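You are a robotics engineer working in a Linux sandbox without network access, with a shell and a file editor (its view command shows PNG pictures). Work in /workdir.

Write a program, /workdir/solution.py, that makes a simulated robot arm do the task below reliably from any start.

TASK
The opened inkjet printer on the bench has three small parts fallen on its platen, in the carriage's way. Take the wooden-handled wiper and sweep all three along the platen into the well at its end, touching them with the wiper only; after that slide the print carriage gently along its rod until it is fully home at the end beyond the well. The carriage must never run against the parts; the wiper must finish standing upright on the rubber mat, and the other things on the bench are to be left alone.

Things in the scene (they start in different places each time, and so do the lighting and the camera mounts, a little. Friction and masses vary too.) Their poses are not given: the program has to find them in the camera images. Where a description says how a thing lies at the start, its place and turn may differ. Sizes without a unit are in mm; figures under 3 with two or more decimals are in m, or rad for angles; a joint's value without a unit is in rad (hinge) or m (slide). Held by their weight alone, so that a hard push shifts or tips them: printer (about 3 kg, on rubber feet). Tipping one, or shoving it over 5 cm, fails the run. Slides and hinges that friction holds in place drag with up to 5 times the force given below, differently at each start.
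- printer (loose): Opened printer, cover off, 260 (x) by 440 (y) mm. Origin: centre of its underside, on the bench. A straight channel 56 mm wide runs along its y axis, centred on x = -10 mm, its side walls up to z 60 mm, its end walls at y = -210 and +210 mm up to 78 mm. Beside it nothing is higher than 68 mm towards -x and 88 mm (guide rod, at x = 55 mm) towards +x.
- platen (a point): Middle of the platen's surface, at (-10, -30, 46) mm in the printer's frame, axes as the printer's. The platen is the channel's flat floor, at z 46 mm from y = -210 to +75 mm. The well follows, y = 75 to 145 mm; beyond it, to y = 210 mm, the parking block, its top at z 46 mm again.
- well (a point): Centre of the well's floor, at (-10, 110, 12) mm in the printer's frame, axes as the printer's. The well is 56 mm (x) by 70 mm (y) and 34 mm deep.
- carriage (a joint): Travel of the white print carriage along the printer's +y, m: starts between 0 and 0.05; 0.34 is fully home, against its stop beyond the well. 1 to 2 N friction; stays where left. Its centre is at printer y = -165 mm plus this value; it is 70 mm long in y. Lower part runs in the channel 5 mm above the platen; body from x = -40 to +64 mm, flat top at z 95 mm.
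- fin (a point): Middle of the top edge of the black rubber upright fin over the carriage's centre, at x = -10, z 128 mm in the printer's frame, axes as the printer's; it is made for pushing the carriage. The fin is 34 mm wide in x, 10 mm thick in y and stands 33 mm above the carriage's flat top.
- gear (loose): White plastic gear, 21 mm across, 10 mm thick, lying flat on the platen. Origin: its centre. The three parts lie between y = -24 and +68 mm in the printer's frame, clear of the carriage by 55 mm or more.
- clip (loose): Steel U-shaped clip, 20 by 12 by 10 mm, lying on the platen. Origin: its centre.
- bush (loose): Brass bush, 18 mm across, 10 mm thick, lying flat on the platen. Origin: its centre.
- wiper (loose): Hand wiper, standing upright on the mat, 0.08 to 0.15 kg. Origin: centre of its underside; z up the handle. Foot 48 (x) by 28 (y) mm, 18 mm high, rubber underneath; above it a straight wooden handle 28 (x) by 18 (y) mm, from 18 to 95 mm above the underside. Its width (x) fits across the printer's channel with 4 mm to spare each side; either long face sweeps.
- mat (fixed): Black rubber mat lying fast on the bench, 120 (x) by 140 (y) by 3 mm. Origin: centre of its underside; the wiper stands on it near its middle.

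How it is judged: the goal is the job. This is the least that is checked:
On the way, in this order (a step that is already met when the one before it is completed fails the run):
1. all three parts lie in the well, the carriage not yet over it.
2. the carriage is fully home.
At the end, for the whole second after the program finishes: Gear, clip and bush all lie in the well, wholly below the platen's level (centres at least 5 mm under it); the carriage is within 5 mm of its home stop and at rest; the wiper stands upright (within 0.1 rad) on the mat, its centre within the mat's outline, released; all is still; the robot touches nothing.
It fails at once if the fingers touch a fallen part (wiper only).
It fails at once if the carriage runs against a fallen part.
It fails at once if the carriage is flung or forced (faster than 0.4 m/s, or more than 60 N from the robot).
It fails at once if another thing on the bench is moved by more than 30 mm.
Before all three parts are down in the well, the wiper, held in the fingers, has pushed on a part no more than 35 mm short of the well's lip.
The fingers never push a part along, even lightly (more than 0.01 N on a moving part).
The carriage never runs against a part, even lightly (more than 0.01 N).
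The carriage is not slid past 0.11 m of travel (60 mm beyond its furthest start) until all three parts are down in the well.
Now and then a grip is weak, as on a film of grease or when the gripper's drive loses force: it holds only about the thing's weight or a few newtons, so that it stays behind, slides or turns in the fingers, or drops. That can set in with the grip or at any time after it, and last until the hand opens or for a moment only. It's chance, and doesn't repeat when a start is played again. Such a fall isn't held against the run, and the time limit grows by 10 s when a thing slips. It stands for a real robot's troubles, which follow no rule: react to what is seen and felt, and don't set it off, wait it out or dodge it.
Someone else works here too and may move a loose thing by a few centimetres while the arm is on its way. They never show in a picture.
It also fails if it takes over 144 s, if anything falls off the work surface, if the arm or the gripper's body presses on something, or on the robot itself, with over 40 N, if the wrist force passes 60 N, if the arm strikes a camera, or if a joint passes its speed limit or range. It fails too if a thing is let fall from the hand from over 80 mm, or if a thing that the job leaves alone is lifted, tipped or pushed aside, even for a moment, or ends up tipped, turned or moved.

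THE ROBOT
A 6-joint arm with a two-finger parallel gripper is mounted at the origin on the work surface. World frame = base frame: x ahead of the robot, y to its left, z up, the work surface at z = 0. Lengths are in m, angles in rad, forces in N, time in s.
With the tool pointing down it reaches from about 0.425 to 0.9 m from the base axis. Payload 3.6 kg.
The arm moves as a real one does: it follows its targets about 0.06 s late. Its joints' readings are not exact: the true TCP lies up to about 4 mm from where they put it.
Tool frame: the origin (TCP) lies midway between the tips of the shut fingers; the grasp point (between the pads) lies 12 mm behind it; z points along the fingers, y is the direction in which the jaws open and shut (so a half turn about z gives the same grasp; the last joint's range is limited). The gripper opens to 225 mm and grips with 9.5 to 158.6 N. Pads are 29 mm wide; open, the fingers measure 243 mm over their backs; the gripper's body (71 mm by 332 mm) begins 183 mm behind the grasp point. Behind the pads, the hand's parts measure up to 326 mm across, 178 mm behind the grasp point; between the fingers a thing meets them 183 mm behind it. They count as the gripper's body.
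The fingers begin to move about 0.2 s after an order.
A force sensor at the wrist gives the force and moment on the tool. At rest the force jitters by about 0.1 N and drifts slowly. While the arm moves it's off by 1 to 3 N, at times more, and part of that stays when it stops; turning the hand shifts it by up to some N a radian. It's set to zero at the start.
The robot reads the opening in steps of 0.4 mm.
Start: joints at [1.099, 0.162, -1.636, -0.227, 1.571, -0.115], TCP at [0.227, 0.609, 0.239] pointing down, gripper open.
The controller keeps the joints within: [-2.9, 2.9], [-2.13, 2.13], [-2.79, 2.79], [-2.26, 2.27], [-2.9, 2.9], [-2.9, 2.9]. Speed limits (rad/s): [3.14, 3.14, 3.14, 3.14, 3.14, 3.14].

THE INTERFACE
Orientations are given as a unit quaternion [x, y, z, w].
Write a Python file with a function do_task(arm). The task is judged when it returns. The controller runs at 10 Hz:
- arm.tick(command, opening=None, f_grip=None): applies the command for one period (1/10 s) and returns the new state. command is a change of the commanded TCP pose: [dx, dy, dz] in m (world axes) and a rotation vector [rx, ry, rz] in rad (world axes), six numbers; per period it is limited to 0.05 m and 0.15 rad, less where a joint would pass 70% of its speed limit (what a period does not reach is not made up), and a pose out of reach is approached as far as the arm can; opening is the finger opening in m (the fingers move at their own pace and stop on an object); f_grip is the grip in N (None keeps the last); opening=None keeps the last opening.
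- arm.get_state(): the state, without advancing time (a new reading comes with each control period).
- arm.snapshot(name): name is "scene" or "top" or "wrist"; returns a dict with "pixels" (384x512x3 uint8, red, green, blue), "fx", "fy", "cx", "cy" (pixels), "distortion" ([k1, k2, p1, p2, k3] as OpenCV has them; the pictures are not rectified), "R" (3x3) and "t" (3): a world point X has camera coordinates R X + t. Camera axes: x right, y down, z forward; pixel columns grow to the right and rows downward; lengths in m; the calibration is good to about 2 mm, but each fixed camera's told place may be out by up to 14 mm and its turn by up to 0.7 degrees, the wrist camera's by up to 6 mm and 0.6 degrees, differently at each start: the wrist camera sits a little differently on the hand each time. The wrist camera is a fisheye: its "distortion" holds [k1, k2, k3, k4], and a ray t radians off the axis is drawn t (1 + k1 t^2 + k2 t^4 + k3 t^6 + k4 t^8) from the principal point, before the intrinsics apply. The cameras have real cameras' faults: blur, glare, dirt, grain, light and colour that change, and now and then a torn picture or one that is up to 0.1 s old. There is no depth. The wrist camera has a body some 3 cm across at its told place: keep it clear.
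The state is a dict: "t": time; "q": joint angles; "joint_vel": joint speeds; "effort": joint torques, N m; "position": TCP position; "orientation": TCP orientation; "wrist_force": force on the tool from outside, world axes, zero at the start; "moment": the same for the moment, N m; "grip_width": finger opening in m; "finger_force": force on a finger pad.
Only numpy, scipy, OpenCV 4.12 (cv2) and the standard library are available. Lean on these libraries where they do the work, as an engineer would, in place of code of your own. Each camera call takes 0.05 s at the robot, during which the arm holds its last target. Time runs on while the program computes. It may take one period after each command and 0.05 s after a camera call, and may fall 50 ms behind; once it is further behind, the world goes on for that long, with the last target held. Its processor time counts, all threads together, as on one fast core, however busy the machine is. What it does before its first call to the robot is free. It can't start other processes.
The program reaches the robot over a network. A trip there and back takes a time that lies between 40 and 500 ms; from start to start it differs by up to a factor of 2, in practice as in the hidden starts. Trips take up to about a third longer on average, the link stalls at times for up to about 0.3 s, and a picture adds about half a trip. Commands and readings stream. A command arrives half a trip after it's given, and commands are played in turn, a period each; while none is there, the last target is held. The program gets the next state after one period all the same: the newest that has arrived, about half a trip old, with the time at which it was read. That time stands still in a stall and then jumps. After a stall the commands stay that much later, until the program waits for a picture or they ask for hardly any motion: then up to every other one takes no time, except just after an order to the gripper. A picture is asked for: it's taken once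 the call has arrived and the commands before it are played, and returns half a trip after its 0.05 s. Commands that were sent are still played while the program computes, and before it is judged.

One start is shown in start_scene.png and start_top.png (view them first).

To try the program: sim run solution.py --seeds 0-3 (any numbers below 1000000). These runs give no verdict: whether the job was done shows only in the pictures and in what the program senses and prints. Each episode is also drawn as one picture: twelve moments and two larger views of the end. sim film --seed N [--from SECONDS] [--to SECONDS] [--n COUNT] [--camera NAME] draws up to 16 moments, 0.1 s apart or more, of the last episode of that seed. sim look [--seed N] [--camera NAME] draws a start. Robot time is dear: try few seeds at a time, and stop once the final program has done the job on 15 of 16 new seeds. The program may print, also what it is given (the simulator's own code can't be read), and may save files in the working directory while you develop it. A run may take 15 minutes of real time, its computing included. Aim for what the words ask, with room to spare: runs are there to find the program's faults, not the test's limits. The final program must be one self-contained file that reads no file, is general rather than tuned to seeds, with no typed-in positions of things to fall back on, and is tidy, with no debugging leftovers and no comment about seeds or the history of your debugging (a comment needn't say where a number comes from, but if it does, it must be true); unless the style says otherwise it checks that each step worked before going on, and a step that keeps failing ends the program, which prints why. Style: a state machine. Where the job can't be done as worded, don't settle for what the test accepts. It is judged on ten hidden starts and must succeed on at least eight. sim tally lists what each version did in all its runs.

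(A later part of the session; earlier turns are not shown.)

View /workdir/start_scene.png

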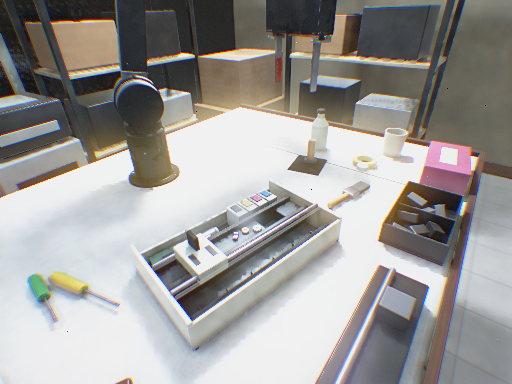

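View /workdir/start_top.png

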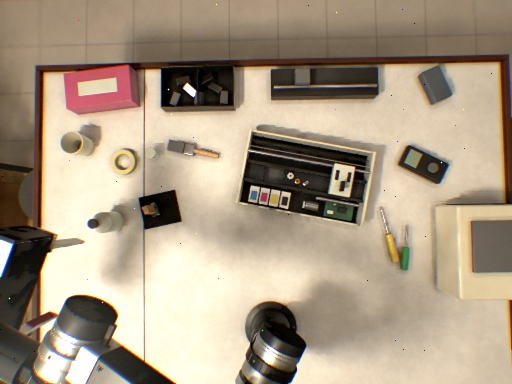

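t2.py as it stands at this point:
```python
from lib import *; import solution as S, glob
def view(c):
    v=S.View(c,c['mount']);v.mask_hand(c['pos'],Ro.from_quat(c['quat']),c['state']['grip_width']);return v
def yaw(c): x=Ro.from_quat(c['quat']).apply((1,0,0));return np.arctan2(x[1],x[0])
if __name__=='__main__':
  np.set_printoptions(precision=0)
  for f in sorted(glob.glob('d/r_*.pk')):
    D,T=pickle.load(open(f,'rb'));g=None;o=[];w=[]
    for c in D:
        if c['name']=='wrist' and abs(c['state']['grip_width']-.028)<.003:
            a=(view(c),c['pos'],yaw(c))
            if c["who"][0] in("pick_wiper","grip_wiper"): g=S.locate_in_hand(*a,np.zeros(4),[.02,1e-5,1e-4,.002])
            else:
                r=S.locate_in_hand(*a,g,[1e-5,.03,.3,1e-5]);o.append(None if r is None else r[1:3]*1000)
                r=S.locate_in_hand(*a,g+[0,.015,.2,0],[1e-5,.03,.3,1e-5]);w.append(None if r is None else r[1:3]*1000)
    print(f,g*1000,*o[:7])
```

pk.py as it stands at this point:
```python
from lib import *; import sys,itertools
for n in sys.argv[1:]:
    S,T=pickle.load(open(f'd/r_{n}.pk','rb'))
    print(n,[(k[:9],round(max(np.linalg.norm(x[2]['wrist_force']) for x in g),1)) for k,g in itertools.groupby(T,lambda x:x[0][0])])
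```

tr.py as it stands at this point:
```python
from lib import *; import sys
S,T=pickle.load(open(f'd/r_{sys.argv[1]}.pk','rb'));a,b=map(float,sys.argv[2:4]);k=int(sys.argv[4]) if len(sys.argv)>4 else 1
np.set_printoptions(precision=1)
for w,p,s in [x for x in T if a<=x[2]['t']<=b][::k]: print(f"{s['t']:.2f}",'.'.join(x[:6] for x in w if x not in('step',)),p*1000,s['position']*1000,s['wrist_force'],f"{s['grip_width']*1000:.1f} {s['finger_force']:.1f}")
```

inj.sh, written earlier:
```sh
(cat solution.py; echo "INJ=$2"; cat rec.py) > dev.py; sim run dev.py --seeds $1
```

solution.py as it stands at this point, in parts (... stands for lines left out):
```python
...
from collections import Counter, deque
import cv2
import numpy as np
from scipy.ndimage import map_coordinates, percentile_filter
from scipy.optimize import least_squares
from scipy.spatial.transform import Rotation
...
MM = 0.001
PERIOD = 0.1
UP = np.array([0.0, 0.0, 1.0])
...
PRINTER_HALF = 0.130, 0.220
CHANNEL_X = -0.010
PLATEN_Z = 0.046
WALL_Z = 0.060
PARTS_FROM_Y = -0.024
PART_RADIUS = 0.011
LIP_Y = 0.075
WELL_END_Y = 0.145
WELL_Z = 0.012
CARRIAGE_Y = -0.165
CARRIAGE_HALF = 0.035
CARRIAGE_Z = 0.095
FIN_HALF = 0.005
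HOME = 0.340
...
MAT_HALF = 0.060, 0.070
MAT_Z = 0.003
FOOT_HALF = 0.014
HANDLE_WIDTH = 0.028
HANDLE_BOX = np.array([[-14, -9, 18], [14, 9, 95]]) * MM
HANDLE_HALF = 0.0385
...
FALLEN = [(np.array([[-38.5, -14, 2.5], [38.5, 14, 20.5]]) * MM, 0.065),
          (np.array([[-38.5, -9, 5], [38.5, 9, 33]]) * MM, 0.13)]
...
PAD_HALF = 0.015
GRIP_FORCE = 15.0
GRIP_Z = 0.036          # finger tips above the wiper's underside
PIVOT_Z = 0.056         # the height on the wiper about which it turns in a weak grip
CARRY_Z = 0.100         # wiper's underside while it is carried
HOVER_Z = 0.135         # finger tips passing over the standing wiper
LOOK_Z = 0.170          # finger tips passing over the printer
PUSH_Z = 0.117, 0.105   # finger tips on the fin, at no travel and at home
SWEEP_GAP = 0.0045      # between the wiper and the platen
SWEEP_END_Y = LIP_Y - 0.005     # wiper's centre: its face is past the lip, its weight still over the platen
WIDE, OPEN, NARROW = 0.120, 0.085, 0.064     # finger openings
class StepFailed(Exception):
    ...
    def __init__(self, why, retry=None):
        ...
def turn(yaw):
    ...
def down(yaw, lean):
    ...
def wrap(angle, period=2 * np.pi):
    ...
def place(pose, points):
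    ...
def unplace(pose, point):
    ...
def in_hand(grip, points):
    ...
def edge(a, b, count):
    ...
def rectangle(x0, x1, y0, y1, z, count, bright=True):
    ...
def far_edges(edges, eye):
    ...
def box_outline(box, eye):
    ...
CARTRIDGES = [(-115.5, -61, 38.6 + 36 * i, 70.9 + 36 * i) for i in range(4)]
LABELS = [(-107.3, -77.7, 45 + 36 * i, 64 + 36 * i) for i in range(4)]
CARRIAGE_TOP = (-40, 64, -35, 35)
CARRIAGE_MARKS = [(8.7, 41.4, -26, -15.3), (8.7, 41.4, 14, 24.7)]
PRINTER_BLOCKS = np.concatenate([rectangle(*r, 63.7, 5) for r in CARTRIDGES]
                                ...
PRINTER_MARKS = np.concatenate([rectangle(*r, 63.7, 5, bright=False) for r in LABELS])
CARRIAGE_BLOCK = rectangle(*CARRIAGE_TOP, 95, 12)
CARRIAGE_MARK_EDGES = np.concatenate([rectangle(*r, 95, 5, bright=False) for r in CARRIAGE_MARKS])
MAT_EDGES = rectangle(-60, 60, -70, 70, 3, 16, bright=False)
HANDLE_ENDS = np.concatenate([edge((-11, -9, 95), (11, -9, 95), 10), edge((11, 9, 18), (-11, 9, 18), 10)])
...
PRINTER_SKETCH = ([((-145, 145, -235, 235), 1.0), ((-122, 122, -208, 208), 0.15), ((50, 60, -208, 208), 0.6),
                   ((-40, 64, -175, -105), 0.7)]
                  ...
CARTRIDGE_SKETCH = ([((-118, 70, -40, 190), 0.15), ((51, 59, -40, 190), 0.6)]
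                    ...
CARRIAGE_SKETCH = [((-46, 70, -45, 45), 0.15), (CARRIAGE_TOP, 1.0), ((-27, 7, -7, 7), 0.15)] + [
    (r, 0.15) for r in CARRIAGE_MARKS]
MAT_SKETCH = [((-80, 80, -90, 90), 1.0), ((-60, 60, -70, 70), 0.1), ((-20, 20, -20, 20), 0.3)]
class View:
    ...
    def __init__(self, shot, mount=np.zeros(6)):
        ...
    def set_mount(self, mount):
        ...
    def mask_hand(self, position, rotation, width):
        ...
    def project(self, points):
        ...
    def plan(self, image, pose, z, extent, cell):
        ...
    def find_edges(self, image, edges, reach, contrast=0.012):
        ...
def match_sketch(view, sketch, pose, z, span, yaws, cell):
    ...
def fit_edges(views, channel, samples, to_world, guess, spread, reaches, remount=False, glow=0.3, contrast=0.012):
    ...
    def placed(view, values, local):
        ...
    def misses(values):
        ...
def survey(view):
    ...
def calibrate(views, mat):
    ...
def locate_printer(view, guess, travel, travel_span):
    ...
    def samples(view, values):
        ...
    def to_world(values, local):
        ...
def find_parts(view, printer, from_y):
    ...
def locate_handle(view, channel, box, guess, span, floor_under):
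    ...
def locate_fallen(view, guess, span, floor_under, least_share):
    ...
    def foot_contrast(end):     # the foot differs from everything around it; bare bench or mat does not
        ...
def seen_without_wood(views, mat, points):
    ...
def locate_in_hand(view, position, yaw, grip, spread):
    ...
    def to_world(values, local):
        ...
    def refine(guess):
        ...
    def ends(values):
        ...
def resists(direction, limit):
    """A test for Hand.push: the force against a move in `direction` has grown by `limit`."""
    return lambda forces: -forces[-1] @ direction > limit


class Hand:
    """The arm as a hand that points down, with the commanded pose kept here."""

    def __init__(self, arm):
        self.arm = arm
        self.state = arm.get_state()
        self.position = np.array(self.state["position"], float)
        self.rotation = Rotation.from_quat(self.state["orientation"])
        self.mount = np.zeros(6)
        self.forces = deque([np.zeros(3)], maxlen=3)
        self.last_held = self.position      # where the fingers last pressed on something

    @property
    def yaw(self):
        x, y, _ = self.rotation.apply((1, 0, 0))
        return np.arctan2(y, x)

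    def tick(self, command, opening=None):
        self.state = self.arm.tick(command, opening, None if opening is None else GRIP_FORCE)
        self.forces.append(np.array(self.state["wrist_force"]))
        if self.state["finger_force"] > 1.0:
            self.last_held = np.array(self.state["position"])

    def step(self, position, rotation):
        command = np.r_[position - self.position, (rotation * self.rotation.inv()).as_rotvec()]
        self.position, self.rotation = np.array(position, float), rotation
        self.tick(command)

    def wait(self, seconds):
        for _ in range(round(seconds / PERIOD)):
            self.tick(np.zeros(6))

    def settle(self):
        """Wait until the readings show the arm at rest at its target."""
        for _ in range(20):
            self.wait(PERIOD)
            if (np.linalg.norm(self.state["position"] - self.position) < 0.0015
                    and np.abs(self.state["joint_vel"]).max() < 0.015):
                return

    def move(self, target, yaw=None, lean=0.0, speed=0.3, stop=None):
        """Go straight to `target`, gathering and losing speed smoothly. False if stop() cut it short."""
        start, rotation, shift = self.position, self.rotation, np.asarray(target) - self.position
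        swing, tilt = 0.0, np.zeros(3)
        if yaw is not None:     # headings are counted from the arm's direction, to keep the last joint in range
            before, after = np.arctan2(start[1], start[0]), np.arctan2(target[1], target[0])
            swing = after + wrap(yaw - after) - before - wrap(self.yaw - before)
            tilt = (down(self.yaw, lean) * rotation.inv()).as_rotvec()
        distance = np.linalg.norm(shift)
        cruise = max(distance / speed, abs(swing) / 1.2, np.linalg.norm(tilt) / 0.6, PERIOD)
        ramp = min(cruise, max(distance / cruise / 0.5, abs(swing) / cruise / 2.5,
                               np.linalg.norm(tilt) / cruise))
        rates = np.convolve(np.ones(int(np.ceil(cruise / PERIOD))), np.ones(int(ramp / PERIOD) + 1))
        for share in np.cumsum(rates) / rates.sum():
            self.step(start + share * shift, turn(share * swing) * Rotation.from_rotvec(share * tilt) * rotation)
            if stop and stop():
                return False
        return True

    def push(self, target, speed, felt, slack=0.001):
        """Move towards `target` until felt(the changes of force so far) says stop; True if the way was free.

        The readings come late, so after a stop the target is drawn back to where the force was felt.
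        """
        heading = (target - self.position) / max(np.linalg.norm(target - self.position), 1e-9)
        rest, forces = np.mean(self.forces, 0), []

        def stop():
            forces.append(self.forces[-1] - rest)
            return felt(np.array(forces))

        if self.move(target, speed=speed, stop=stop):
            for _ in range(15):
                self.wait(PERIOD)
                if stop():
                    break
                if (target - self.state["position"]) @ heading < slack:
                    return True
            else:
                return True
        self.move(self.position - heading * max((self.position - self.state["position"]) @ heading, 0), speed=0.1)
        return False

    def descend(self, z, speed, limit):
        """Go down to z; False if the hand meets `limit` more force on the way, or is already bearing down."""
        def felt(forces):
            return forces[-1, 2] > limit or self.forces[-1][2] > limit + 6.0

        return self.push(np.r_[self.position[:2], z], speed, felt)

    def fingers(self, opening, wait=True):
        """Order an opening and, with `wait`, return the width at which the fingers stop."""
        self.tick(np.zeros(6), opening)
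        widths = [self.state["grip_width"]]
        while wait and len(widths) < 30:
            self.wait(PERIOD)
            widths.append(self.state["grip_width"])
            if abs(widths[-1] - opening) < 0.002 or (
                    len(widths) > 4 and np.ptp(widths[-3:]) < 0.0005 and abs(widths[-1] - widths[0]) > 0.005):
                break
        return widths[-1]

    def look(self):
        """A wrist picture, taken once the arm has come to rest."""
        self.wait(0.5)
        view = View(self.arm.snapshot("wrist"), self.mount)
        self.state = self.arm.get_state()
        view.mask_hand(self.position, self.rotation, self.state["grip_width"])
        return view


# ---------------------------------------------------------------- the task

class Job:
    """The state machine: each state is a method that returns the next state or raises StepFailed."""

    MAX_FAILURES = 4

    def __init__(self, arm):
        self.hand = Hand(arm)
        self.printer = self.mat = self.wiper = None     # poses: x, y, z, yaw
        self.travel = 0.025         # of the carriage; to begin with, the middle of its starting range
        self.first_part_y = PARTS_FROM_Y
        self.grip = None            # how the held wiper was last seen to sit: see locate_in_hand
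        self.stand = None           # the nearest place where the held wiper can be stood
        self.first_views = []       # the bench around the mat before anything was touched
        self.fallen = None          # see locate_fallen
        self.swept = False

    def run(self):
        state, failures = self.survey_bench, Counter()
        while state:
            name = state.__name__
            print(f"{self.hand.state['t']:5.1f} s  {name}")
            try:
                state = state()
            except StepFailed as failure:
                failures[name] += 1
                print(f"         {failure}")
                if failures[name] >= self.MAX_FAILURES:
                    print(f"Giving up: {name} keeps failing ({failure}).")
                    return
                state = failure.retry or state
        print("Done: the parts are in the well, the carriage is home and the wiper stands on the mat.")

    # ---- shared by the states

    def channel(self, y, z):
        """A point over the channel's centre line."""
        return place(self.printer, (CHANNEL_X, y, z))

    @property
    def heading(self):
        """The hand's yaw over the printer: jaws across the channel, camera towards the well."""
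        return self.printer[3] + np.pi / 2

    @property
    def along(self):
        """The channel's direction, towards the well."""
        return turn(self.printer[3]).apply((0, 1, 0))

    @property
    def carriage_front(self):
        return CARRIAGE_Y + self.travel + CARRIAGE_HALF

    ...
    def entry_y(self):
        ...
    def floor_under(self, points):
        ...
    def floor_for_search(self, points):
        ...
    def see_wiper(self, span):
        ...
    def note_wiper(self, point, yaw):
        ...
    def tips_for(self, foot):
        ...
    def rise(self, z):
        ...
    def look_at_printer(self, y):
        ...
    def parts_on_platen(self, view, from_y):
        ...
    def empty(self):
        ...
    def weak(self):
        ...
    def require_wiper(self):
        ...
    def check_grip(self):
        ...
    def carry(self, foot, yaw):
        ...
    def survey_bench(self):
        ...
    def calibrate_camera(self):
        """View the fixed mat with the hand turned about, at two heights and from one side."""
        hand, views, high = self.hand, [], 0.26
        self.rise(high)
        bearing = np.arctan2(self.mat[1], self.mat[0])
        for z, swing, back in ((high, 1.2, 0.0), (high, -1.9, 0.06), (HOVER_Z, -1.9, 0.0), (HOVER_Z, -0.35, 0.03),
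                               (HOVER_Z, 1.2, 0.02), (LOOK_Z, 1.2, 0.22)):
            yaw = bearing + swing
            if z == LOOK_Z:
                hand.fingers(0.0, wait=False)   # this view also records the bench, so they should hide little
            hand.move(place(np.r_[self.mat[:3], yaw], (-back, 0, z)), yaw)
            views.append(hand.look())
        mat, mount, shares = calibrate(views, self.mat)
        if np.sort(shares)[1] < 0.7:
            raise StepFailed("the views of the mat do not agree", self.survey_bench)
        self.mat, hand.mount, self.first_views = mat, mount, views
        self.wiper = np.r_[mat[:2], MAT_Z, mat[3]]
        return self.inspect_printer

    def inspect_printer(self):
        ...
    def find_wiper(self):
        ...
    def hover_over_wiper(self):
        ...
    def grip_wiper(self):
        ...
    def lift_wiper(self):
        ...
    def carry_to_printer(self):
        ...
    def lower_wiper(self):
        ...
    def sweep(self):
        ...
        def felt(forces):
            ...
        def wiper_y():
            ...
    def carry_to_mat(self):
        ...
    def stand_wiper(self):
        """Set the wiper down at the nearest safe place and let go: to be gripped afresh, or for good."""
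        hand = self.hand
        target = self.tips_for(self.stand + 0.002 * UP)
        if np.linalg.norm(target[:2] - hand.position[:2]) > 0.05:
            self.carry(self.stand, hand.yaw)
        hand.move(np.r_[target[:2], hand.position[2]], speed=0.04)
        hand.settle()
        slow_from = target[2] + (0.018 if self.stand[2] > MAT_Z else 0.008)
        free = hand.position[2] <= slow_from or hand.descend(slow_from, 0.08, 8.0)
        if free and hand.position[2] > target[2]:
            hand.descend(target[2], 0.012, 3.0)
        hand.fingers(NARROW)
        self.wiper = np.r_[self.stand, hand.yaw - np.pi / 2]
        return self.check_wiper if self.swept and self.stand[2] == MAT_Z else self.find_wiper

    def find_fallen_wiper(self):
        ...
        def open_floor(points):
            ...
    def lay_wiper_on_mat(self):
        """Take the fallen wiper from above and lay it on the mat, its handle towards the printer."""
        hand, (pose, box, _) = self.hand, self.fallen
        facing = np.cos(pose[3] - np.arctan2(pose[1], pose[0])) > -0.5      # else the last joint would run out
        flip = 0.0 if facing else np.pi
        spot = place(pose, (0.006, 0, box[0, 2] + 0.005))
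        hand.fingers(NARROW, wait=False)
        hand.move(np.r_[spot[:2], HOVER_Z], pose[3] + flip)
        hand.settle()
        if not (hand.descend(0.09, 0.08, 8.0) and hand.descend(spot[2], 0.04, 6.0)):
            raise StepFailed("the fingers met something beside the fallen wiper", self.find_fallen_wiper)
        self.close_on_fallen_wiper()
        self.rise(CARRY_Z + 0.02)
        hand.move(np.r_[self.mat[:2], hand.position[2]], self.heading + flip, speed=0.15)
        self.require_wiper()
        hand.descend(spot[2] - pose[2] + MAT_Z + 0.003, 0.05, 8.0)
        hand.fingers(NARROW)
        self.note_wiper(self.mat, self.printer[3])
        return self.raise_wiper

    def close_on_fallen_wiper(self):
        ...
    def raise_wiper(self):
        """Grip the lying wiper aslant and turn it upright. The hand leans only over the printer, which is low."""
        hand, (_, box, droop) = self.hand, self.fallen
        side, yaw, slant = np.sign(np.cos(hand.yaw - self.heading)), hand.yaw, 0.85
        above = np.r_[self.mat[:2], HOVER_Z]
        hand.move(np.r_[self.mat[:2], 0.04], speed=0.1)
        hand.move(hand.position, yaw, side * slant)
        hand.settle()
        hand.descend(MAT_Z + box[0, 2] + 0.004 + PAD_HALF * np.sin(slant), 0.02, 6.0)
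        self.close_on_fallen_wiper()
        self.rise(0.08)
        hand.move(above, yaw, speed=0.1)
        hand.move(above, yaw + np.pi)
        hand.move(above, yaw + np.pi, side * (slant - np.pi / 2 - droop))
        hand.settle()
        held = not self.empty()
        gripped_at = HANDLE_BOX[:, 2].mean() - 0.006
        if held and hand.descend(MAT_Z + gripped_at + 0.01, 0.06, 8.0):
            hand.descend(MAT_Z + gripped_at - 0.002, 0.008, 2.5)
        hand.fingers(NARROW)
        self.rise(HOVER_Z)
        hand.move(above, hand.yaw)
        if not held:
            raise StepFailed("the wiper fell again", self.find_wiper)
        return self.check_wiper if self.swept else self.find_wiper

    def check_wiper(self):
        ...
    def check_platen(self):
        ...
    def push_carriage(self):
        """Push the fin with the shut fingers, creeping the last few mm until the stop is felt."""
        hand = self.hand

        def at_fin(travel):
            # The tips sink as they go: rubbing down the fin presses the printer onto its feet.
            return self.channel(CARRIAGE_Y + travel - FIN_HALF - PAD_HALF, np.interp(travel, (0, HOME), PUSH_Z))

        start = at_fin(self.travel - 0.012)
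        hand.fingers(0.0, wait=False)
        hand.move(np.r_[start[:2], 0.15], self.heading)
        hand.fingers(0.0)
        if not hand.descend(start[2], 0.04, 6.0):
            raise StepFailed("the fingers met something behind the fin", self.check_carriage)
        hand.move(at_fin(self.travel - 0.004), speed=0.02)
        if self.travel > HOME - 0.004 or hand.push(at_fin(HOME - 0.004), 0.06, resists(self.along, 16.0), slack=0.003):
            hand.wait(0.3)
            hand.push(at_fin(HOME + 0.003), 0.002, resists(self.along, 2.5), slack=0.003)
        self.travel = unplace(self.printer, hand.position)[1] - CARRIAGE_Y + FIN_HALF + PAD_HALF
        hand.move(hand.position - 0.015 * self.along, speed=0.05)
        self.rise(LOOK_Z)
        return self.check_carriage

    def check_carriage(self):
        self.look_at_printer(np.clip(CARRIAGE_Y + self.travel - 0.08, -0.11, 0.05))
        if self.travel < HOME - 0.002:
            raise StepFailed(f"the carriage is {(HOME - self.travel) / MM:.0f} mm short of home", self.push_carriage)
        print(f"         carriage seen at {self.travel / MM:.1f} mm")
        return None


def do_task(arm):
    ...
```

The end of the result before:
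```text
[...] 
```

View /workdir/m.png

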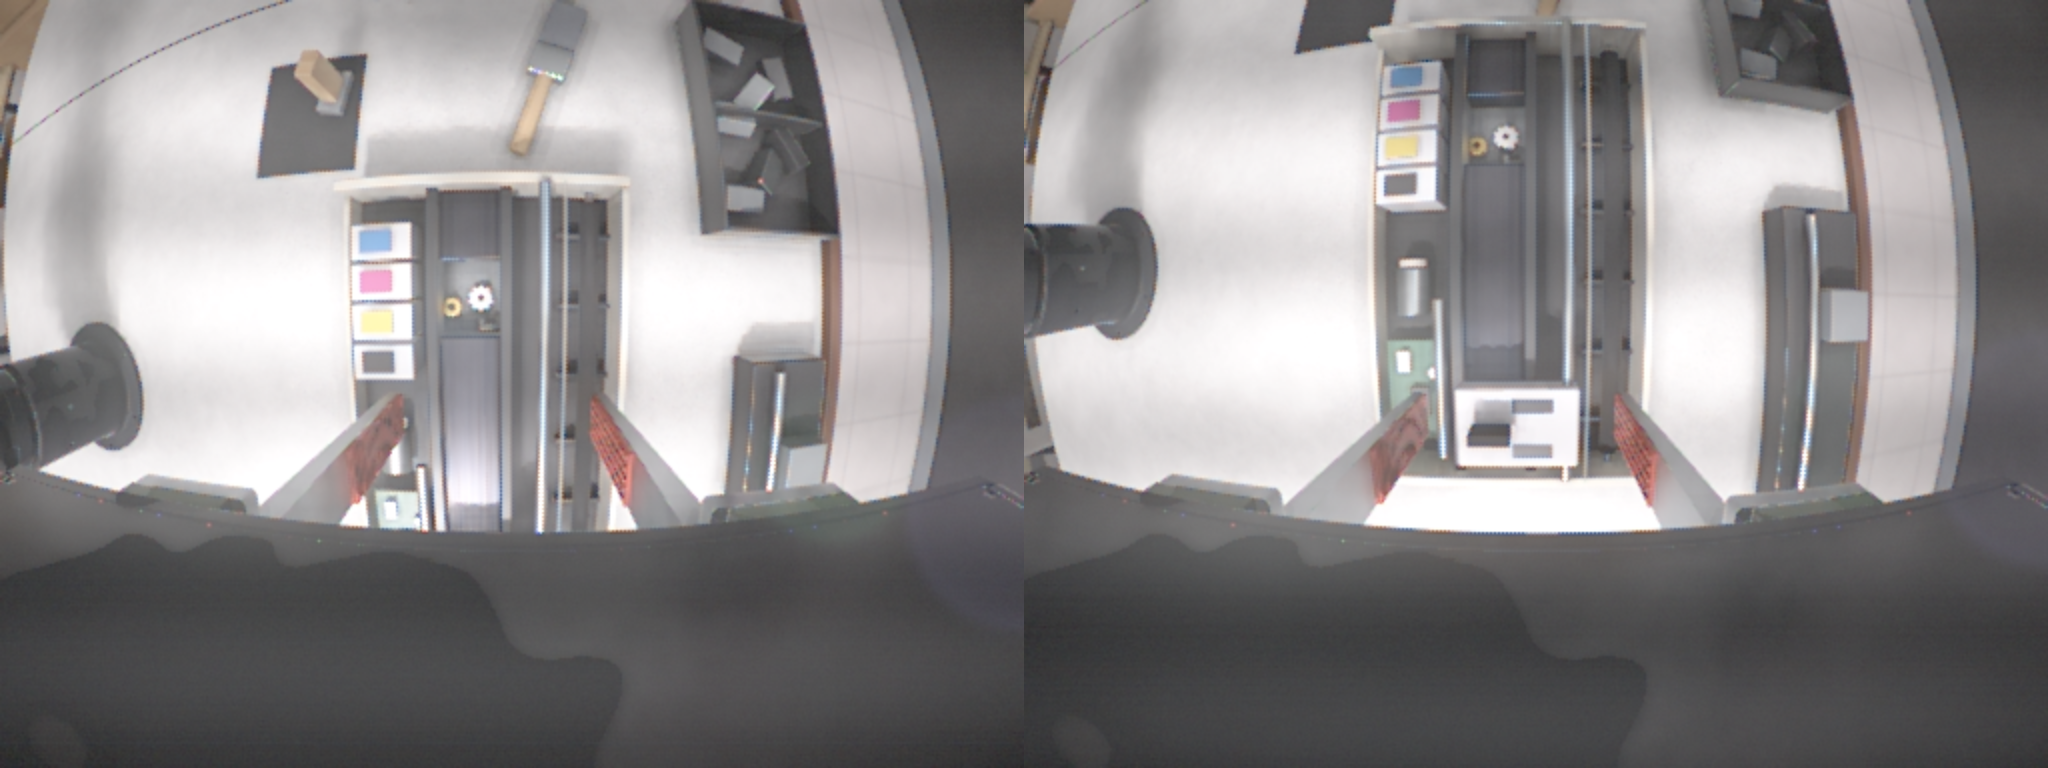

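```bash
cd /workdir; python3 - <<'E'
from t2 import *
np.set_printoptions(precision=2)
D,T=pickle.load(open('d/r_012c5.pk','rb'))
for w,p,s in [x for x in T if 76<x[2]['t']<108][::7]: print(f"{s['t']:.1f}",w[0][:6],w[1][:6],p*1e3,(s['position']-p)*1e3,s['q'],Ro.from_quat(s['orientation']).as_euler('ZXY'),s['wrist_force'])
for n in ('012c5','89087'):
  D,T=pickle.load(open(f'd/r_{n}.pk','rb'))
  for c in D[1:]: print(c['who'][0][:8],(c['state']['position']-c['pos'])*1e3,(Ro.from_quat(c['state']['orientation'])*Ro.from_quat(c['quat']).inv()).as_rotvec()*1e3)
E
```

```text
76.1 lay_wi descen [374.88 283.2   16.  ] [-0.01  0.26  0.3 ] [ 0.49  0.13 -2.5  -1.06  1.57  2.12] [ 1.51  0.   -3.14] [-0.83  4.27 -1.03]
76.8 lay_wi finger [374.88 283.2   16.  ] [0.01 0.27 0.32] [ 0.49  0.13 -2.5  -1.06  1.57  2.12] [ 1.51  0.   -3.14] [-0.73  4.62  0.36]
77.5 raise_ move [374.88 283.2   32.  ] [  0.01   0.27 -15.69] [ 0.49  0.13 -2.5  -1.06  1.57  2.12] [ 1.51  0.   -3.14] [-0.89  4.24  0.68]
78.2 raise_ move [374.88 283.2   40.  ] [-0.36 -0.19  0.12] [ 0.49  0.05 -2.47 -0.95  1.57  2.12] [1.5  0.   3.14] [-2.35  4.95 -0.72]
78.9 raise_ move [374.88 283.2   40.  ] [3.23 1.17 4.36] [ 0.25  0.06 -2.69 -1.28  1.85  1.9 ] [ 1.5  -0.01  2.84] [-1.03  3.76  0.98]
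79.6 raise_ move [374.88 283.2   40.  ] [19.22 -1.51 14.11] [-0.1   0.17 -2.79 -1.34  2.26  1.5 ] [1.52 0.   2.45] [-0.46  2.77  2.36]
80.2 raise_ settle [374.88 283.2   40.  ] [16.83 -1.88 11.53] [-0.22  0.21 -2.79 -1.23  2.39  1.32] [1.53 0.01 2.3 ] [-0.94  4.22  1.89]
81.0 raise_ settle [374.88 283.2   40.  ] [16.05 -1.74 10.87] [-0.22  0.22 -2.79 -1.23  2.39  1.31] [1.53 0.02 2.3 ] [-0.82  4.54  1.98]
81.6 raise_ settle [374.88 283.2   40.  ] [16.04 -1.74 10.87] [-0.22  0.22 -2.79 -1.23  2.39  1.31] [1.53 0.02 2.3 ] [-0.86  4.27  2.07]
82.3 raise_ descen [374.88 283.2   26.99] [16.08 -1.82 19.59] [-0.22  0.24 -2.79 -1.24  2.4   1.31] [1.53 0.02 2.3 ] [-0.96  4.32  1.88]
83.0 raise_ descen [374.88 283.2   23.27] [19.81 -3.11 13.18] [-0.22  0.3  -2.79 -1.31  2.4   1.31] [1.53 0.02 2.3 ] [-1.18  4.34  1.92]
83.7 raise_ descen [374.88 283.2   23.27] [19.61 -3.53 12.71] [-0.22  0.3  -2.79 -1.31  2.39  1.31] [1.53 0.02 2.3 ] [-0.81  4.56  2.19]
84.5 raise_ close_ [374.88 283.2   23.27] [19.59 -3.54 12.69] [-0.22  0.3  -2.79 -1.31  2.39  1.31] [1.53 0.02 2.3 ] [-0.95  4.24  2.05]
85.1 raise_ close_ [374.88 283.2   23.27] [19.6  -3.53 12.7 ] [-0.22  0.3  -2.79 -1.31  2.39  1.31] [1.53 0.02 2.3 ] [-1.09  3.83  3.39]
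85.8 raise_ rise [374.88 283.2   45.96] [19.6  -3.53 -9.99] [-0.22  0.3  -2.79 -1.31  2.39  1.31] [1.53 0.02 2.3 ] [-1.34  3.94  3.61]
86.6 raise_ move [374.88 283.2   83.67] [ 9.73 -1.67 -2.37] [-0.22  0.   -2.72 -0.92  2.39  1.31] [1.53 0.04 2.3 ] [-1.3   5.14  3.32]
87.2 raise_ move [374.88 283.2  107.5 ] [16.12 -4.05 -8.55] [-0.12 -0.1  -2.67 -0.9   2.27  1.47] [1.53 0.03 2.44] [ 1.02  0.04 -1.09]
87.9 raise_ move [374.88 283.2  131.33] [18.67 -4.51 -5.93] [ 0.21 -0.2  -2.46 -0.74  1.88  1.84] [1.52 0.03 2.83] [-1.09  4.08 -1.38]
88.7 raise_ move [374.88 283.2  135.  ] [19.54 -3.76 13.28] [ 0.45 -0.14 -2.2  -0.47  1.59  2.08] [1.51 0.03 3.14] [-1.15  4.41 -1.04]
89.3 raise_ move [374.88 283.2  135.  ] [19.02 -3.69 12.66] [ 0.47 -0.13 -2.19 -0.46  1.57  1.62] [ 1.99  0.03 -3.14] [-2.2   3.55 -1.3 ]
90.1 raise_ move [374.88 283.2  135.  ] [20.54 -2.87 13.3 ] [ 0.48 -0.13 -2.2  -0.48  1.54  0.81] [ 2.82  0.03 -3.14] [-1.9   2.07 -1.16]
90.8 raise_ move [374.88 283.2  135.  ] [20.24 -3.01 12.15] [ 0.49 -0.14 -2.23 -0.52  1.54 -0.01] [-2.64  0.03 -3.14] [-1.56 -0.03 -0.99]
91.5 raise_ move [374.88 283.2  135.  ] [19.74 -2.8  12.2 ] [ 0.48 -0.15 -2.26 -0.55  1.55 -0.74] [-1.92  0.03  3.14] [-0.03  0.3  -1.14]
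92.1 raise_ move [374.88 283.2  135.  ] [19.27 -3.05 12.43] [ 0.45 -0.18 -2.29 -0.59  1.59 -1.06] [-1.64  0.03 -3.11] [ 0.86  1.06 -1.48]
92.9 raise_ move [374.88 283.2  135.  ] [19.44 -4.04 12.5 ] [ 0.13 -0.28 -2.54 -0.8   1.97 -1.34] [-1.65  0.03 -2.73] [ 1.05  0.55 -1.53]
93.5 raise_ settle [374.88 283.2  135.  ] [22.56 -4.83 16.54] [-0.19 -0.29 -2.67 -0.75  2.35 -1.71] [-1.66  0.04 -2.36] [ 0.17  1.12 -2.47]
94.2 raise_ settle [374.88 283.2  135.  ] [19.55 -3.64 12.95] [-0.24 -0.27 -2.67 -0.68  2.42 -1.8 ] [-1.66  0.02 -2.28] [ 0.69  1.63 -2.26]
95.0 raise_ settle [374.88 283.2  135.  ] [19.28 -3.53 12.68] [-0.24 -0.27 -2.67 -0.68  2.42 -1.8 ] [-1.66  0.02 -2.28] [ 0.51  1.52 -2.38]
95.7 raise_ descen [374.88 283.2  120.1 ] [19.28 -3.53 27.57] [-0.24 -0.27 -2.67 -0.68  2.42 -1.8 ] [-1.66  0.02 -2.28] [ 0.52  1.26 -2.28]
96.3 raise_ descen [374.88 283.2   78.4 ] [17.35 -2.89 41.26] [-0.24 -0.15 -2.74 -0.86  2.42 -1.8 ] [-1.66  0.01 -2.28] [ 0.95  1.55 -2.43]
97.1 raise_ descen [374.88 283.2   63.5 ] [23.71 -6.19 18.45] [-0.25  0.08 -2.79 -1.12  2.42 -1.82] [-1.65  0.01 -2.28] [ 0.87  1.88 -3.67]
97.8 raise_ descen [374.88 283.2   63.5 ] [23.88 -7.39 17.  ] [-0.25  0.08 -2.79 -1.12  2.42 -1.82] [-1.65  0.01 -2.28] [ 0.5   1.79 -2.32]
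98.4 raise_ descen [374.88 283.2   61.1 ] [23.87 -7.41 19.37] [-0.25  0.08 -2.79 -1.12  2.41 -1.82] [-1.65  0.01 -2.28] [ 0.46  1.61 -2.13]
99.2 raise_ descen [374.88 283.2   55.5 ] [25.03 -8.34 21.32] [-0.25  0.1  -2.79 -1.14  2.41 -1.83] [-1.65  0.01 -2.28] [ 0.44  1.24 -2.49]
99.9 raise_ descen [374.88 283.2   51.5 ] [26.12 -9.2  20.53] [-0.25  0.13 -2.79 -1.16  2.41 -1.83] [-1.65  0.01 -2.28] [ 0.76  1.5  -2.39]
100.5 raise_ descen [374.88 283.2   51.5 ] [26.45 -9.4  19.22] [-0.25  0.14 -2.79 -1.17  2.41 -1.83] [-1.65  0.01 -2.28] [ 0.78  1.6  -2.29]
101.2 raise_ finger [374.88 283.2   51.5 ] [26.44 -9.4  19.22] [-0.25  0.14 -2.79 -1.17  2.41 -1.83] [-1.65  0.01 -2.28] [ 0.49  1.49 -2.2 ]
101.9 raise_ finger [374.88 283.2   51.5 ] [26.45 -9.39 19.24] [-0.25  0.14 -2.79 -1.17  2.41 -1.83] [-1.65  0.01 -2.28] [ 0.4   1.43 -0.51]
102.7 raise_ rise [374.88 283.2   99.21] [ 22.65  -8.46 -26.79] [-0.25  0.11 -2.79 -1.14  2.41 -1.83] [-1.65  0.   -2.28] [ 2.05  0.93 -1.38]
103.4 raise_ move [374.88 283.2  135.  ] [14.63 -6.41  4.12] [-0.25 -0.25 -2.65 -0.62  2.41 -1.83] [-1.65 -0.01 -2.28] [0.21 1.77 1.08]
104.0 raise_ move [374.88 283.2  135.  ] [ 22.56 -10.08  14.89] [-0.11 -0.29 -2.6  -0.71  2.24 -1.61] [-1.64  0.   -2.48] [ 0.65  0.48 -0.6 ]
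104.8 raise_ move [374.88 283.2  135.  ] [ 26.43 -10.51  20.32] [ 0.24 -0.26 -2.42 -0.69  1.82 -1.26] [-1.64  0.02 -2.87] [ 0.55  0.72 -0.15]
105.5 check_ see_wi [374.88 283.2  135.  ] [26.24 -9.71 19.6 ] [ 0.44 -0.17 -2.24 -0.52  1.57 -1.06] [-1.64  0.02 -3.13] [0.28 0.84 0.21]
106.9 check_ look_a [374.88 283.2  166.11] [ 25.68  -9.51 -11.64] [ 0.45 -0.16 -2.23 -0.51  1.57 -1.06] [-1.64  0.01 -3.14] [0.28 0.25 0.01]
107.6 check_ look_a [408.52 187.12 170.  ] [ 0.35 73.3  22.63] [ 0.41 -0.22 -2.16 -0.39  1.57 -1.09] [-1.64  0.02 -3.13] [-0.16  1.08  2.09]
calibrat [0.27 0.19 0.76] [ 0.89 -0.46 -0.02]
calibrat [-0.27  0.48  0.34] [-0.48  0.76  0.33]
calibrat [0.33 0.3  0.72] [-0.95 -0.73 -0.22]
calibrat [0.39 0.03 0.55] [-0.47 -1.61  0.01]
calibrat [-0.04  0.16  0.37] [0.82 0.55 0.03]
calibrat [0.19 0.22 0.54] [ 1.39  0.1  -0.29]
inspect_ [0.31 0.29 0.74] [ 1.22 -0.68  0.97]
find_wip [-0.1   0.09  0.26] [0.31 0.04 0.21]
find_wip [0.19 0.15 0.37] [ 0.49 -0.29 -0.  ]
grip_wip [-0.07  0.38  0.3 ] [1.16 0.03 0.08]
lift_wip [0.02 0.42 0.48] [ 1.23 -0.19  0.08]
carry_to [-0.1   0.29  0.35] [0.7  0.34 0.4 ]
lower_wi [0.06 0.13 0.43] [ 1.07 -0.06 -1.12]
sweep [0.36 0.37 0.66] [ 0.9  -0.73  0.18]
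sweep [0.18 0.27 0.48] [ 1.05  0.06 -0.1 ]
lift_wip [0.07 0.28 0.64] [ 1.01 -0.28 -0.03]
carry_to [-0.65  0.32  0.08] [0.98 1.54 0.25]
carry_to [0.06 0.34 0.5 ] [ 0.95 -0.14  0.26]
find_wip [ 0.38 -0.07  0.59] [ 0.07 -0.75 -0.15]
find_wip [0.16 0.26 0.53] [ 0.98 -0.21 -0.02]
find_fal [-0.02  0.24  0.53] [ 1.38 -0.12 -0.33]
find_fal [0.14 0.45 0.81] [ 1.53 -0.6   0.25]
check_wi [26.04 -9.34 19.05] [  5.71 -16.27   0.04]
check_pl [25.93 -9.3  18.98] [  5.88 -16.05  -0.07]
check_ca [26.08 -9.59 19.11] [  6.04 -16.36  -0.43]
check_ca [26.04 -9.58 19.07] [  6.05 -16.29  -0.43]
check_ca [26.04 -9.58 19.06] [  6.05 -16.28  -0.43]
check_ca [26.04 -9.58 19.06] [  6.05 -16.28  -0.43]
calibrat [ 0.17 -0.04  0.48] [ 0.15  0.   -0.04]
calibrat [-0.01  0.51  0.54] [-0.39  0.13  0.26]
calibrat [0.28 0.07 0.48] [-1.58 -0.53 -0.18]
calibrat [0.15 0.22 0.45] [ 0.06 -1.01 -0.01]
calibrat [0.11 0.33 0.54] [1.23 0.12 0.06]
calibrat [0.13 0.05 0.43] [ 1.03  0.45 -0.2 ]
inspect_ [0.08 0.24 0.5 ] [ 1.17 -0.33 -0.18]
find_wip [0.18 0.49 0.63] [ 1.26 -0.66  0.25]
find_wip [0.14 0.2  0.14] [ 0.47  0.05 -0.1 ]
grip_wip [0.02 0.21 0.26] [ 0.65 -0.2   0.14]
lift_wip [0.14 0.28 0.71] [ 0.85 -0.54  0.13]
find_wip [-0.09  0.61  0.45] [1.87 0.21 0.06]
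find_wip [0.13 0.29 0.52] [ 1.   -0.29  0.01]
find_fal [ 0.28 -0.09  0.84] [ 0.08 -0.97 -0.1 ]
find_fal [0.23 0.26 0.66] [ 1.53 -0.4  -0.43]
find_wip [ 1.49 -0.35  1.41] [ 0.08  2.75 -0.26]
find_wip [ 1.24 -0.04  1.44] [ 0.96  3.16 -0.13]
grip_wip [ 1.19 -0.16  1.13] [0.03 3.04 0.32]
lift_wip [ 1.37 -0.04  1.33] [0.15 2.86 0.32]
carry_to [ 1.35 -0.3   1.36] [ 0.55  2.78 -0.28]
lower_wi [ 1.5 -0.   1.3] [0.67 2.73 0.76]
sweep [ 1.43 -0.1   1.39] [0.37 2.82 0.18]
sweep [1.5  0.02 1.46] [ 0.83  2.18 -0.04]
lift_wip [ 1.52 -0.32  1.5 ] [0.18 2.7  0.03]
carry_to [ 1.3  -0.18  1.36] [0.26 2.85 0.19]
check_wi [ 1.33 -0.14  1.38] [0.35 2.79 0.19]
check_pl [ 1.33 -0.34  1.37] [ 0.45  2.8  -0.3 ]
```

```bash
cd /workdir; python3 - <<'E'
s=open('solution.py').read()
def R(a,b,n=1):
    global s
    assert s.count(a)>=1,a
    s=s.replace(a,b)
a=s.index("    def settle(self):");b=s.index("    def move(self")
s=s[:a]+'''    def settle(self):
        """Wait until the readings show the arm at rest at its target, making up any motion that was lost."""
        for _ in range(20):
            self.wait(PERIOD)
            still = np.abs(self.state["joint_vel"]).max() < 0.02
            if still and np.linalg.norm(self.state["position"] - self.position) < 0.003:
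                return
        if still and self.forces[-1][2] < 8.0:
            target, wanted = self.position, self.rotation
            self.position = np.array(self.state["position"], float)
            self.rotation = Rotation.from_quat(self.state["orientation"])
            self.move(target, speed=0.1)
            self.step(target, wanted)

'''+s[b:]
R("abs(swing) / 1.2, np.linalg.norm(tilt) / 0.6","abs(swing) / 1.35, np.linalg.norm(tilt) / 0.8")
R("np.linalg.norm(tilt) / cruise))","np.linalg.norm(tilt) / cruise / 1.5))")
R("felt, slack=0.001)","felt, slack=0.0015)")
R("its handle towards the printer.","across the arm's direction.")
R("self.heading + flip, speed=0.15)","self.mat_bearing + np.pi / 2 + flip, speed=0.2)")
R('''        hand.settle()
        if not (hand.descend(0.09, 0.08, 8.0) and hand.descend(spot[2], 0.04, 6.0)):''','''        hand.settle()
        if not hand.descend(spot[2], 0.05, 6.0):''')
R("hand.move(np.r_[spot[:2], HOVER_Z], pose[3] + flip)","hand.move(np.r_[spot[:2], CARRY_Z], pose[3] + flip)")
R("        self.rise(CARRY_Z + 0.02)\n","        self.rise(CARRY_Z + 0.01)\n")
R("MAT_Z + 0.003, 0.05, 8.0)","MAT_Z + 0.003, 0.08, 8.0)")
R("The hand leans only over the printer, which is low.","The hand leans only to the printer's side, which is low.")
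R("np.sign(np.cos(hand.yaw - self.heading))","np.sign(np.sin(hand.yaw - self.mat_bearing))")
R('''        self.rise(0.08)
        hand.move(above, yaw, speed=0.1)
''','''        self.rise(0.07)
        hand.move(above, yaw)
''')
R('''        hand.move(above, hand.yaw)
''','''        hand.move(above, hand.yaw)
        hand.settle()
''')
R("        bearing = np.arctan2(self.mat[1], self.mat[0])\n","")
R("yaw = bearing + swing","yaw = self.mat_bearing + swing")
R('''    @property
    def carriage_front''','''    @property
    def mat_bearing(self):
        return np.arctan2(self.mat[1], self.mat[0])

    @property
    def carriage_front''')
R("at_fin(HOME - 0.004), 0.06,","at_fin(HOME - 0.004), 0.07,")
R('''        hand.move(np.r_[start[:2], 0.15], self.heading)
        hand.fingers(0.0)
''','''        hand.move(np.r_[start[:2], 0.15], self.heading)
        hand.fingers(0.0)
        hand.settle()
''')
R('''        self.look_at_printer(np.clip(CARRIAGE_Y + self.travel - 0.08, -0.11, 0.05))
''','''        try:
            self.look_at_printer(np.clip(CARRIAGE_Y + self.travel - 0.08, -0.11, 0.05))
        except StepFailed:      # perhaps it did not come along: look for it where it was pushed from next
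            self.travel, self.pushed_from = self.pushed_from, self.travel
            raise
''')
R('''        start = at_fin(self.travel - 0.012)
''','''        self.pushed_from, start = self.travel, at_fin(self.travel - 0.012)
''')
R('''        self.first_part_y = PARTS_FROM_Y
''','''        self.pushed_from = None     # its travel before the last push
        self.first_part_y = PARTS_FROM_Y
''')
open('solution.py','w').write(s)
E
bash inj.sh 16 "('carry_to_mat',True,18,4)"; bash inj.sh 17 "('carry_to_printer',False,4,4)"
```

```text
seed 16: ran (115.65 s, 3.21 s of it while the program computed)
  peaks (forces smoothed over 0.04 s; joint_speed as a share of its limit): {'wrist_N': 33.37, 'joint_speed': 0.58}
  printed:
      0.0 s  survey_bench
      0.0 s  calibrate_camera
     17.6 s  inspect_printer
     20.5 s  find_wiper
     25.2 s  grip_wiper
     30.1 s  lift_wiper
     32.2 s  carry_to_printer
     35.7 s  lower_wiper
     39.9 s  sweep
     43.6 s  sweep
     47.5 s  lift_wiper
     49.2 s  carry_to_mat
       INJECT 50.8917 [0.3771 0.2796 0.136 ]
             the wiper is no longer in the fingers
     52.1 s  find_wiper
             no standing wiper is seen
     54.9 s  find_fallen_wiper
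     60.2 s  lay_wiper_on_mat
     73.1 s  raise_wiper
     93.5 s  check_wiper
     94.7 s  check_platen
     98.9 s  push_carriage
    112.2 s  check_carriage
             carriage seen at 339.7 mm
    Done: the parts are in the well, the carriage is home and the wiper stands on the mat.
    d/r_012c5.pk
seed 16 drawn, picture: /workdir/pics/film_31_16.png
1 run
seed 17: stopped at 144.01 s: out of time (144.01 s, 3.03 s of it while the program computed)
  peaks (forces smoothed over 0.04 s; joint_speed as a share of its limit): {'wrist_N': 34.31, 'joint_speed': 0.44}
  printed:
      0.0 s  survey_bench
      0.0 s  calibrate_camera
     19.0 s  inspect_printer
     22.7 s  find_wiper
     29.0 s  grip_wiper
     34.3 s  lift_wiper
     36.7 s  carry_to_printer
       INJECT 37.1 [0.3716 0.2669 0.136 ]
             the wiper is no longer in the fingers
     38.5 s  find_wiper
             no standing wiper is seen
     42.9 s  find_fallen_wiper
     48.3 s  lay_wiper_on_mat
     60.3 s  raise_wiper
     82.1 s  find_wiper
     88.7 s  grip_wiper
     94.2 s  lift_wiper
     96.7 s  carry_to_printer
    100.9 s  lower_wiper
    105.7 s  sweep
    110.0 s  sweep
    114.3 s  lift_wiper
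    116.5 s  carry_to_mat
    120.1 s  stand_wiper
    124.5 s  check_wiper
    127.0 s  check_platen
    131.7 s  push_carriage
    d/r_fcd61.pk
seed 17 drawn, picture: /workdir/pics/film_32_17.png
1 run
```

```bash
cd /workdir; python3 pk.py 012c5 fcd61 | sed 's/np.float64//g'; python3 tr.py fcd61 48 82 1 | awk '{print}' | python3 -c "
import sys,re
L=sys.stdin.read().splitlines()
for i,l in enumerate(L):
    f=[float(x) for x in re.findall(r'\[(.*?)\]',l)[2].split()]
    if abs(f[2])>7: print(l)" | head -20; sim film --seed 17 --from 52 --to 82 --n 16
```

```text
012c5 [('survey_be', (0.0)), ('calibrate', (7.1)), ('inspect_p', (2.9)), ('find_wipe', (3.5)), ('grip_wipe', (3.3)), ('lift_wipe', (4.9)), ('carry_to_', (6.2)), ('lower_wip', (3.4)), ('sweep', (2.6)), ('lift_wipe', (6.5)), ('carry_to_', (4.6)), ('find_wipe', (8.8)), ('find_fall', (4.1)), ('lay_wiper', (5.4)), ('raise_wip', (35.1)), ('check_wip', (3.9)), ('check_pla', (9.3)), ('push_carr', (14.1)), ('check_car', (4.6))]
fcd61 [('survey_be', (0.0)), ('calibrate', (7.0)), ('inspect_p', (3.7)), ('find_wipe', (5.6)), ('grip_wipe', (3.6)), ('lift_wipe', (4.6)), ('carry_to_', (3.6)), ('find_wipe', (3.1)), ('find_fall', (3.8)), ('lay_wiper', (7.2)), ('raise_wip', (35.4)), ('find_wipe', (3.7)), ('grip_wipe', (2.9)), ('lift_wipe', (5.1)), ('carry_to_', (5.5)), ('lower_wip', (2.5)), ('sweep', (2.6)), ('lift_wipe', (2.8)), ('carry_to_', (9.4)), ('stand_wip', (3.5)), ('check_wip', (3.3)), ('check_pla', (5.1)), ('push_carr', (10.0))]
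77.63 raise_.descen.push.wait.tick [363.6 312.5  51.5] [363.8 313.1  55. ] [ -6.3 -12.3  28. ] 28.0 15.1
77.73 raise_.descen.push.move.tick [363.6 312.5  55. ] [363.9 313.1  54.4] [ -6.1 -13.6  27.4] 28.0 15.2
77.83 raise_.finger.tick [363.6 312.5  55. ] [364.1 313.1  53.7] [ -5.9 -14.7  29.6] 28.0 15.2
77.92 raise_.finger.wait.tick [363.6 312.5  55. ] [364.2 313.   53. ] [ -6.8 -15.8  31. ] 28.0 15.2
78.03 raise_.finger.wait.tick [363.6 312.5  55. ] [364.3 312.9  52.9] [ -6.1 -14.4  28.6] 28.0 15.2
78.13 raise_.finger.wait.tick [363.6 312.5  55. ] [364.3 312.9  52.9] [ -6.3 -14.3  28.4] 28.0 15.2
78.22 raise_.finger.wait.tick [363.6 312.5  55. ] [364.3 312.9  52.9] [ -6.1 -14.4  28.4] 28.0 15.2
78.25 raise_.finger.wait.tick [363.6 312.5  55. ] [364.3 312.9  52.9] [ -6.4 -14.5  28.4] 28.0 15.2
78.35 raise_.finger.wait.tick [363.6 312.5  55. ] [363.6 312.9  52.9] [ 0.2 -9.4 19.3] 28.0 15.0
78.45 raise_.finger.wait.tick [363.6 312.5  55. ] [363.5 312.8  52.8] [ 1.  -9.1 16.9] 28.0 15.0
picture: /workdir/pics/part_2_17.png
```

View /workdir/pics/part_2_17.png

```bash
cd /workdir; python3 tr.py 012c5 86 91 2 | grep -v "^$" | tail -22
```

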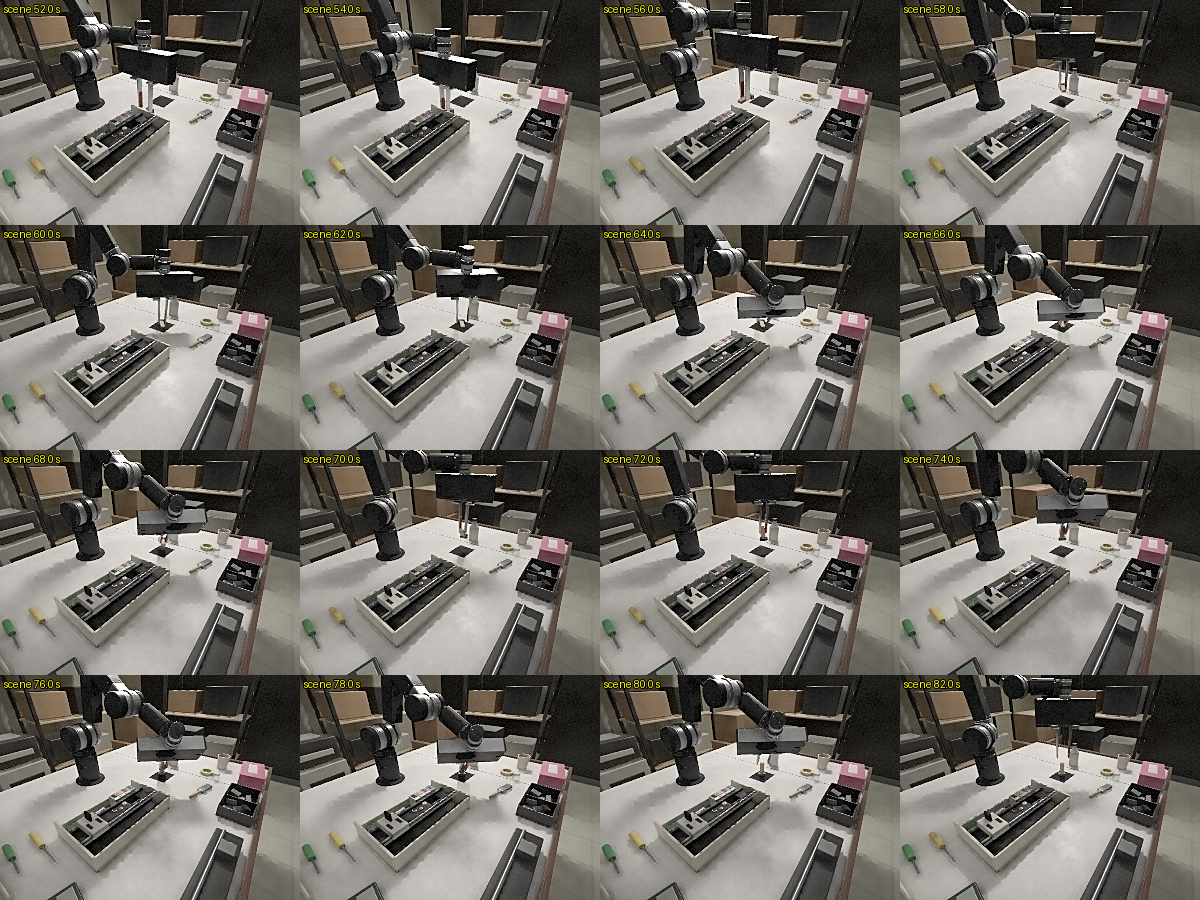

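```text
86.70 raise_.descen.push.move.tick [374.9 283.2  96.3] [376.2 283.4 119.7] [-2.2  3.6  0. ] 18.1 15.0
86.81 raise_.descen.push.move.tick [374.9 283.2  84.4] [375.5 283.5 113.9] [-2.5  3.2  1.2] 18.1 15.0
87.04 raise_.descen.push.move.tick [374.9 283.2  72.4] [375.1 283.5  99.8] [-2.   2.9 -0. ] 18.1 15.0
87.33 raise_.descen.push.move.tick [374.9 283.2  63.5] [375.4 283.6  91.1] [-2.   3.4  0.7] 18.1 15.0
87.52 raise_.descen.push.wait.tick [374.9 283.2  63.5] [375.  283.6  79.4] [-2.4  3.7  0.5] 18.1 15.0
87.72 raise_.descen.push.wait.tick [374.9 283.2  63.5] [375.  283.6  67.6] [-1.9  2.6 -0.2] 18.1 15.0
87.88 raise_.descen.push.move.tick [374.9 283.2  62.7] [374.8 283.6  63.9] [-2.3  3.5  0.1] 18.1 15.0
88.06 raise_.descen.push.move.tick [374.9 283.2  61.1] [374.9 283.6  63.9] [-2.3  3.3  0.7] 18.1 15.0
88.32 raise_.descen.push.move.tick [374.9 283.2  59.5] [375.5 283.6  63.7] [-1.8  3.6  0.9] 18.1 15.0
88.52 raise_.descen.push.move.tick [374.9 283.2  57.9] [375.1 283.6  61.8] [-2.7  3.4  0.7] 18.1 15.0
88.72 raise_.descen.push.move.tick [374.9 283.2  56.3] [375.1 283.6  60.1] [-2.   3.5  0.6] 18.1 15.0
88.89 raise_.descen.push.move.tick [374.9 283.2  54.7] [375.  283.6  58.7] [-1.9  3.3  0.4] 18.1 15.0
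89.11 raise_.descen.push.move.tick [374.9 283.2  53.1] [375.2 283.4  57. ] [-2.   3.4  0.6] 18.1 15.0
89.32 raise_.descen.push.move.tick [374.9 283.2  51.5] [375.7 283.7  56.2] [-9.6 -6.5 33.1] 18.1 15.2
89.47 raise_.finger.tick [374.9 283.2  56.2] [376.1 283.6  55.2] [ -7.3 -10.3  31.8] 18.1 15.1
89.72 raise_.finger.wait.tick [374.9 283.2  56.2] [376.7 283.2  53.4] [-4.3 -9.9 26.5] 18.1 15.1
89.92 raise_.finger.wait.tick [374.9 283.2  56.2] [374.3 283.4  53.6] [-1.5  3.2  1.8] 18.1 14.9
90.12 raise_.finger.wait.tick [374.9 283.2  56.2] [372.9 283.4  54.3] [-1.8  3.1  1.8] 31.5 0.0
90.31 raise_.finger.wait.tick [374.9 283.2  56.2] [374.  283.4  55.7] [-2.   3.4  1.9] 57.0 0.0
90.45 raise_.rise.move.tick [374.9 283.2  59.9] [374.9 283.4  56.5] [-2.2  3.3  1.9] 63.7 0.0
90.72 raise_.rise.move.tick [374.9 283.2  78.7] [375.4 283.3  56.8] [-2.2  3.2  2.1] 64.1 0.0
90.88 raise_.rise.move.tick [374.9 283.2 101.2] [375.3 283.1  56.9] [-1.9  3.4  0.2] 64.1 0.0
```

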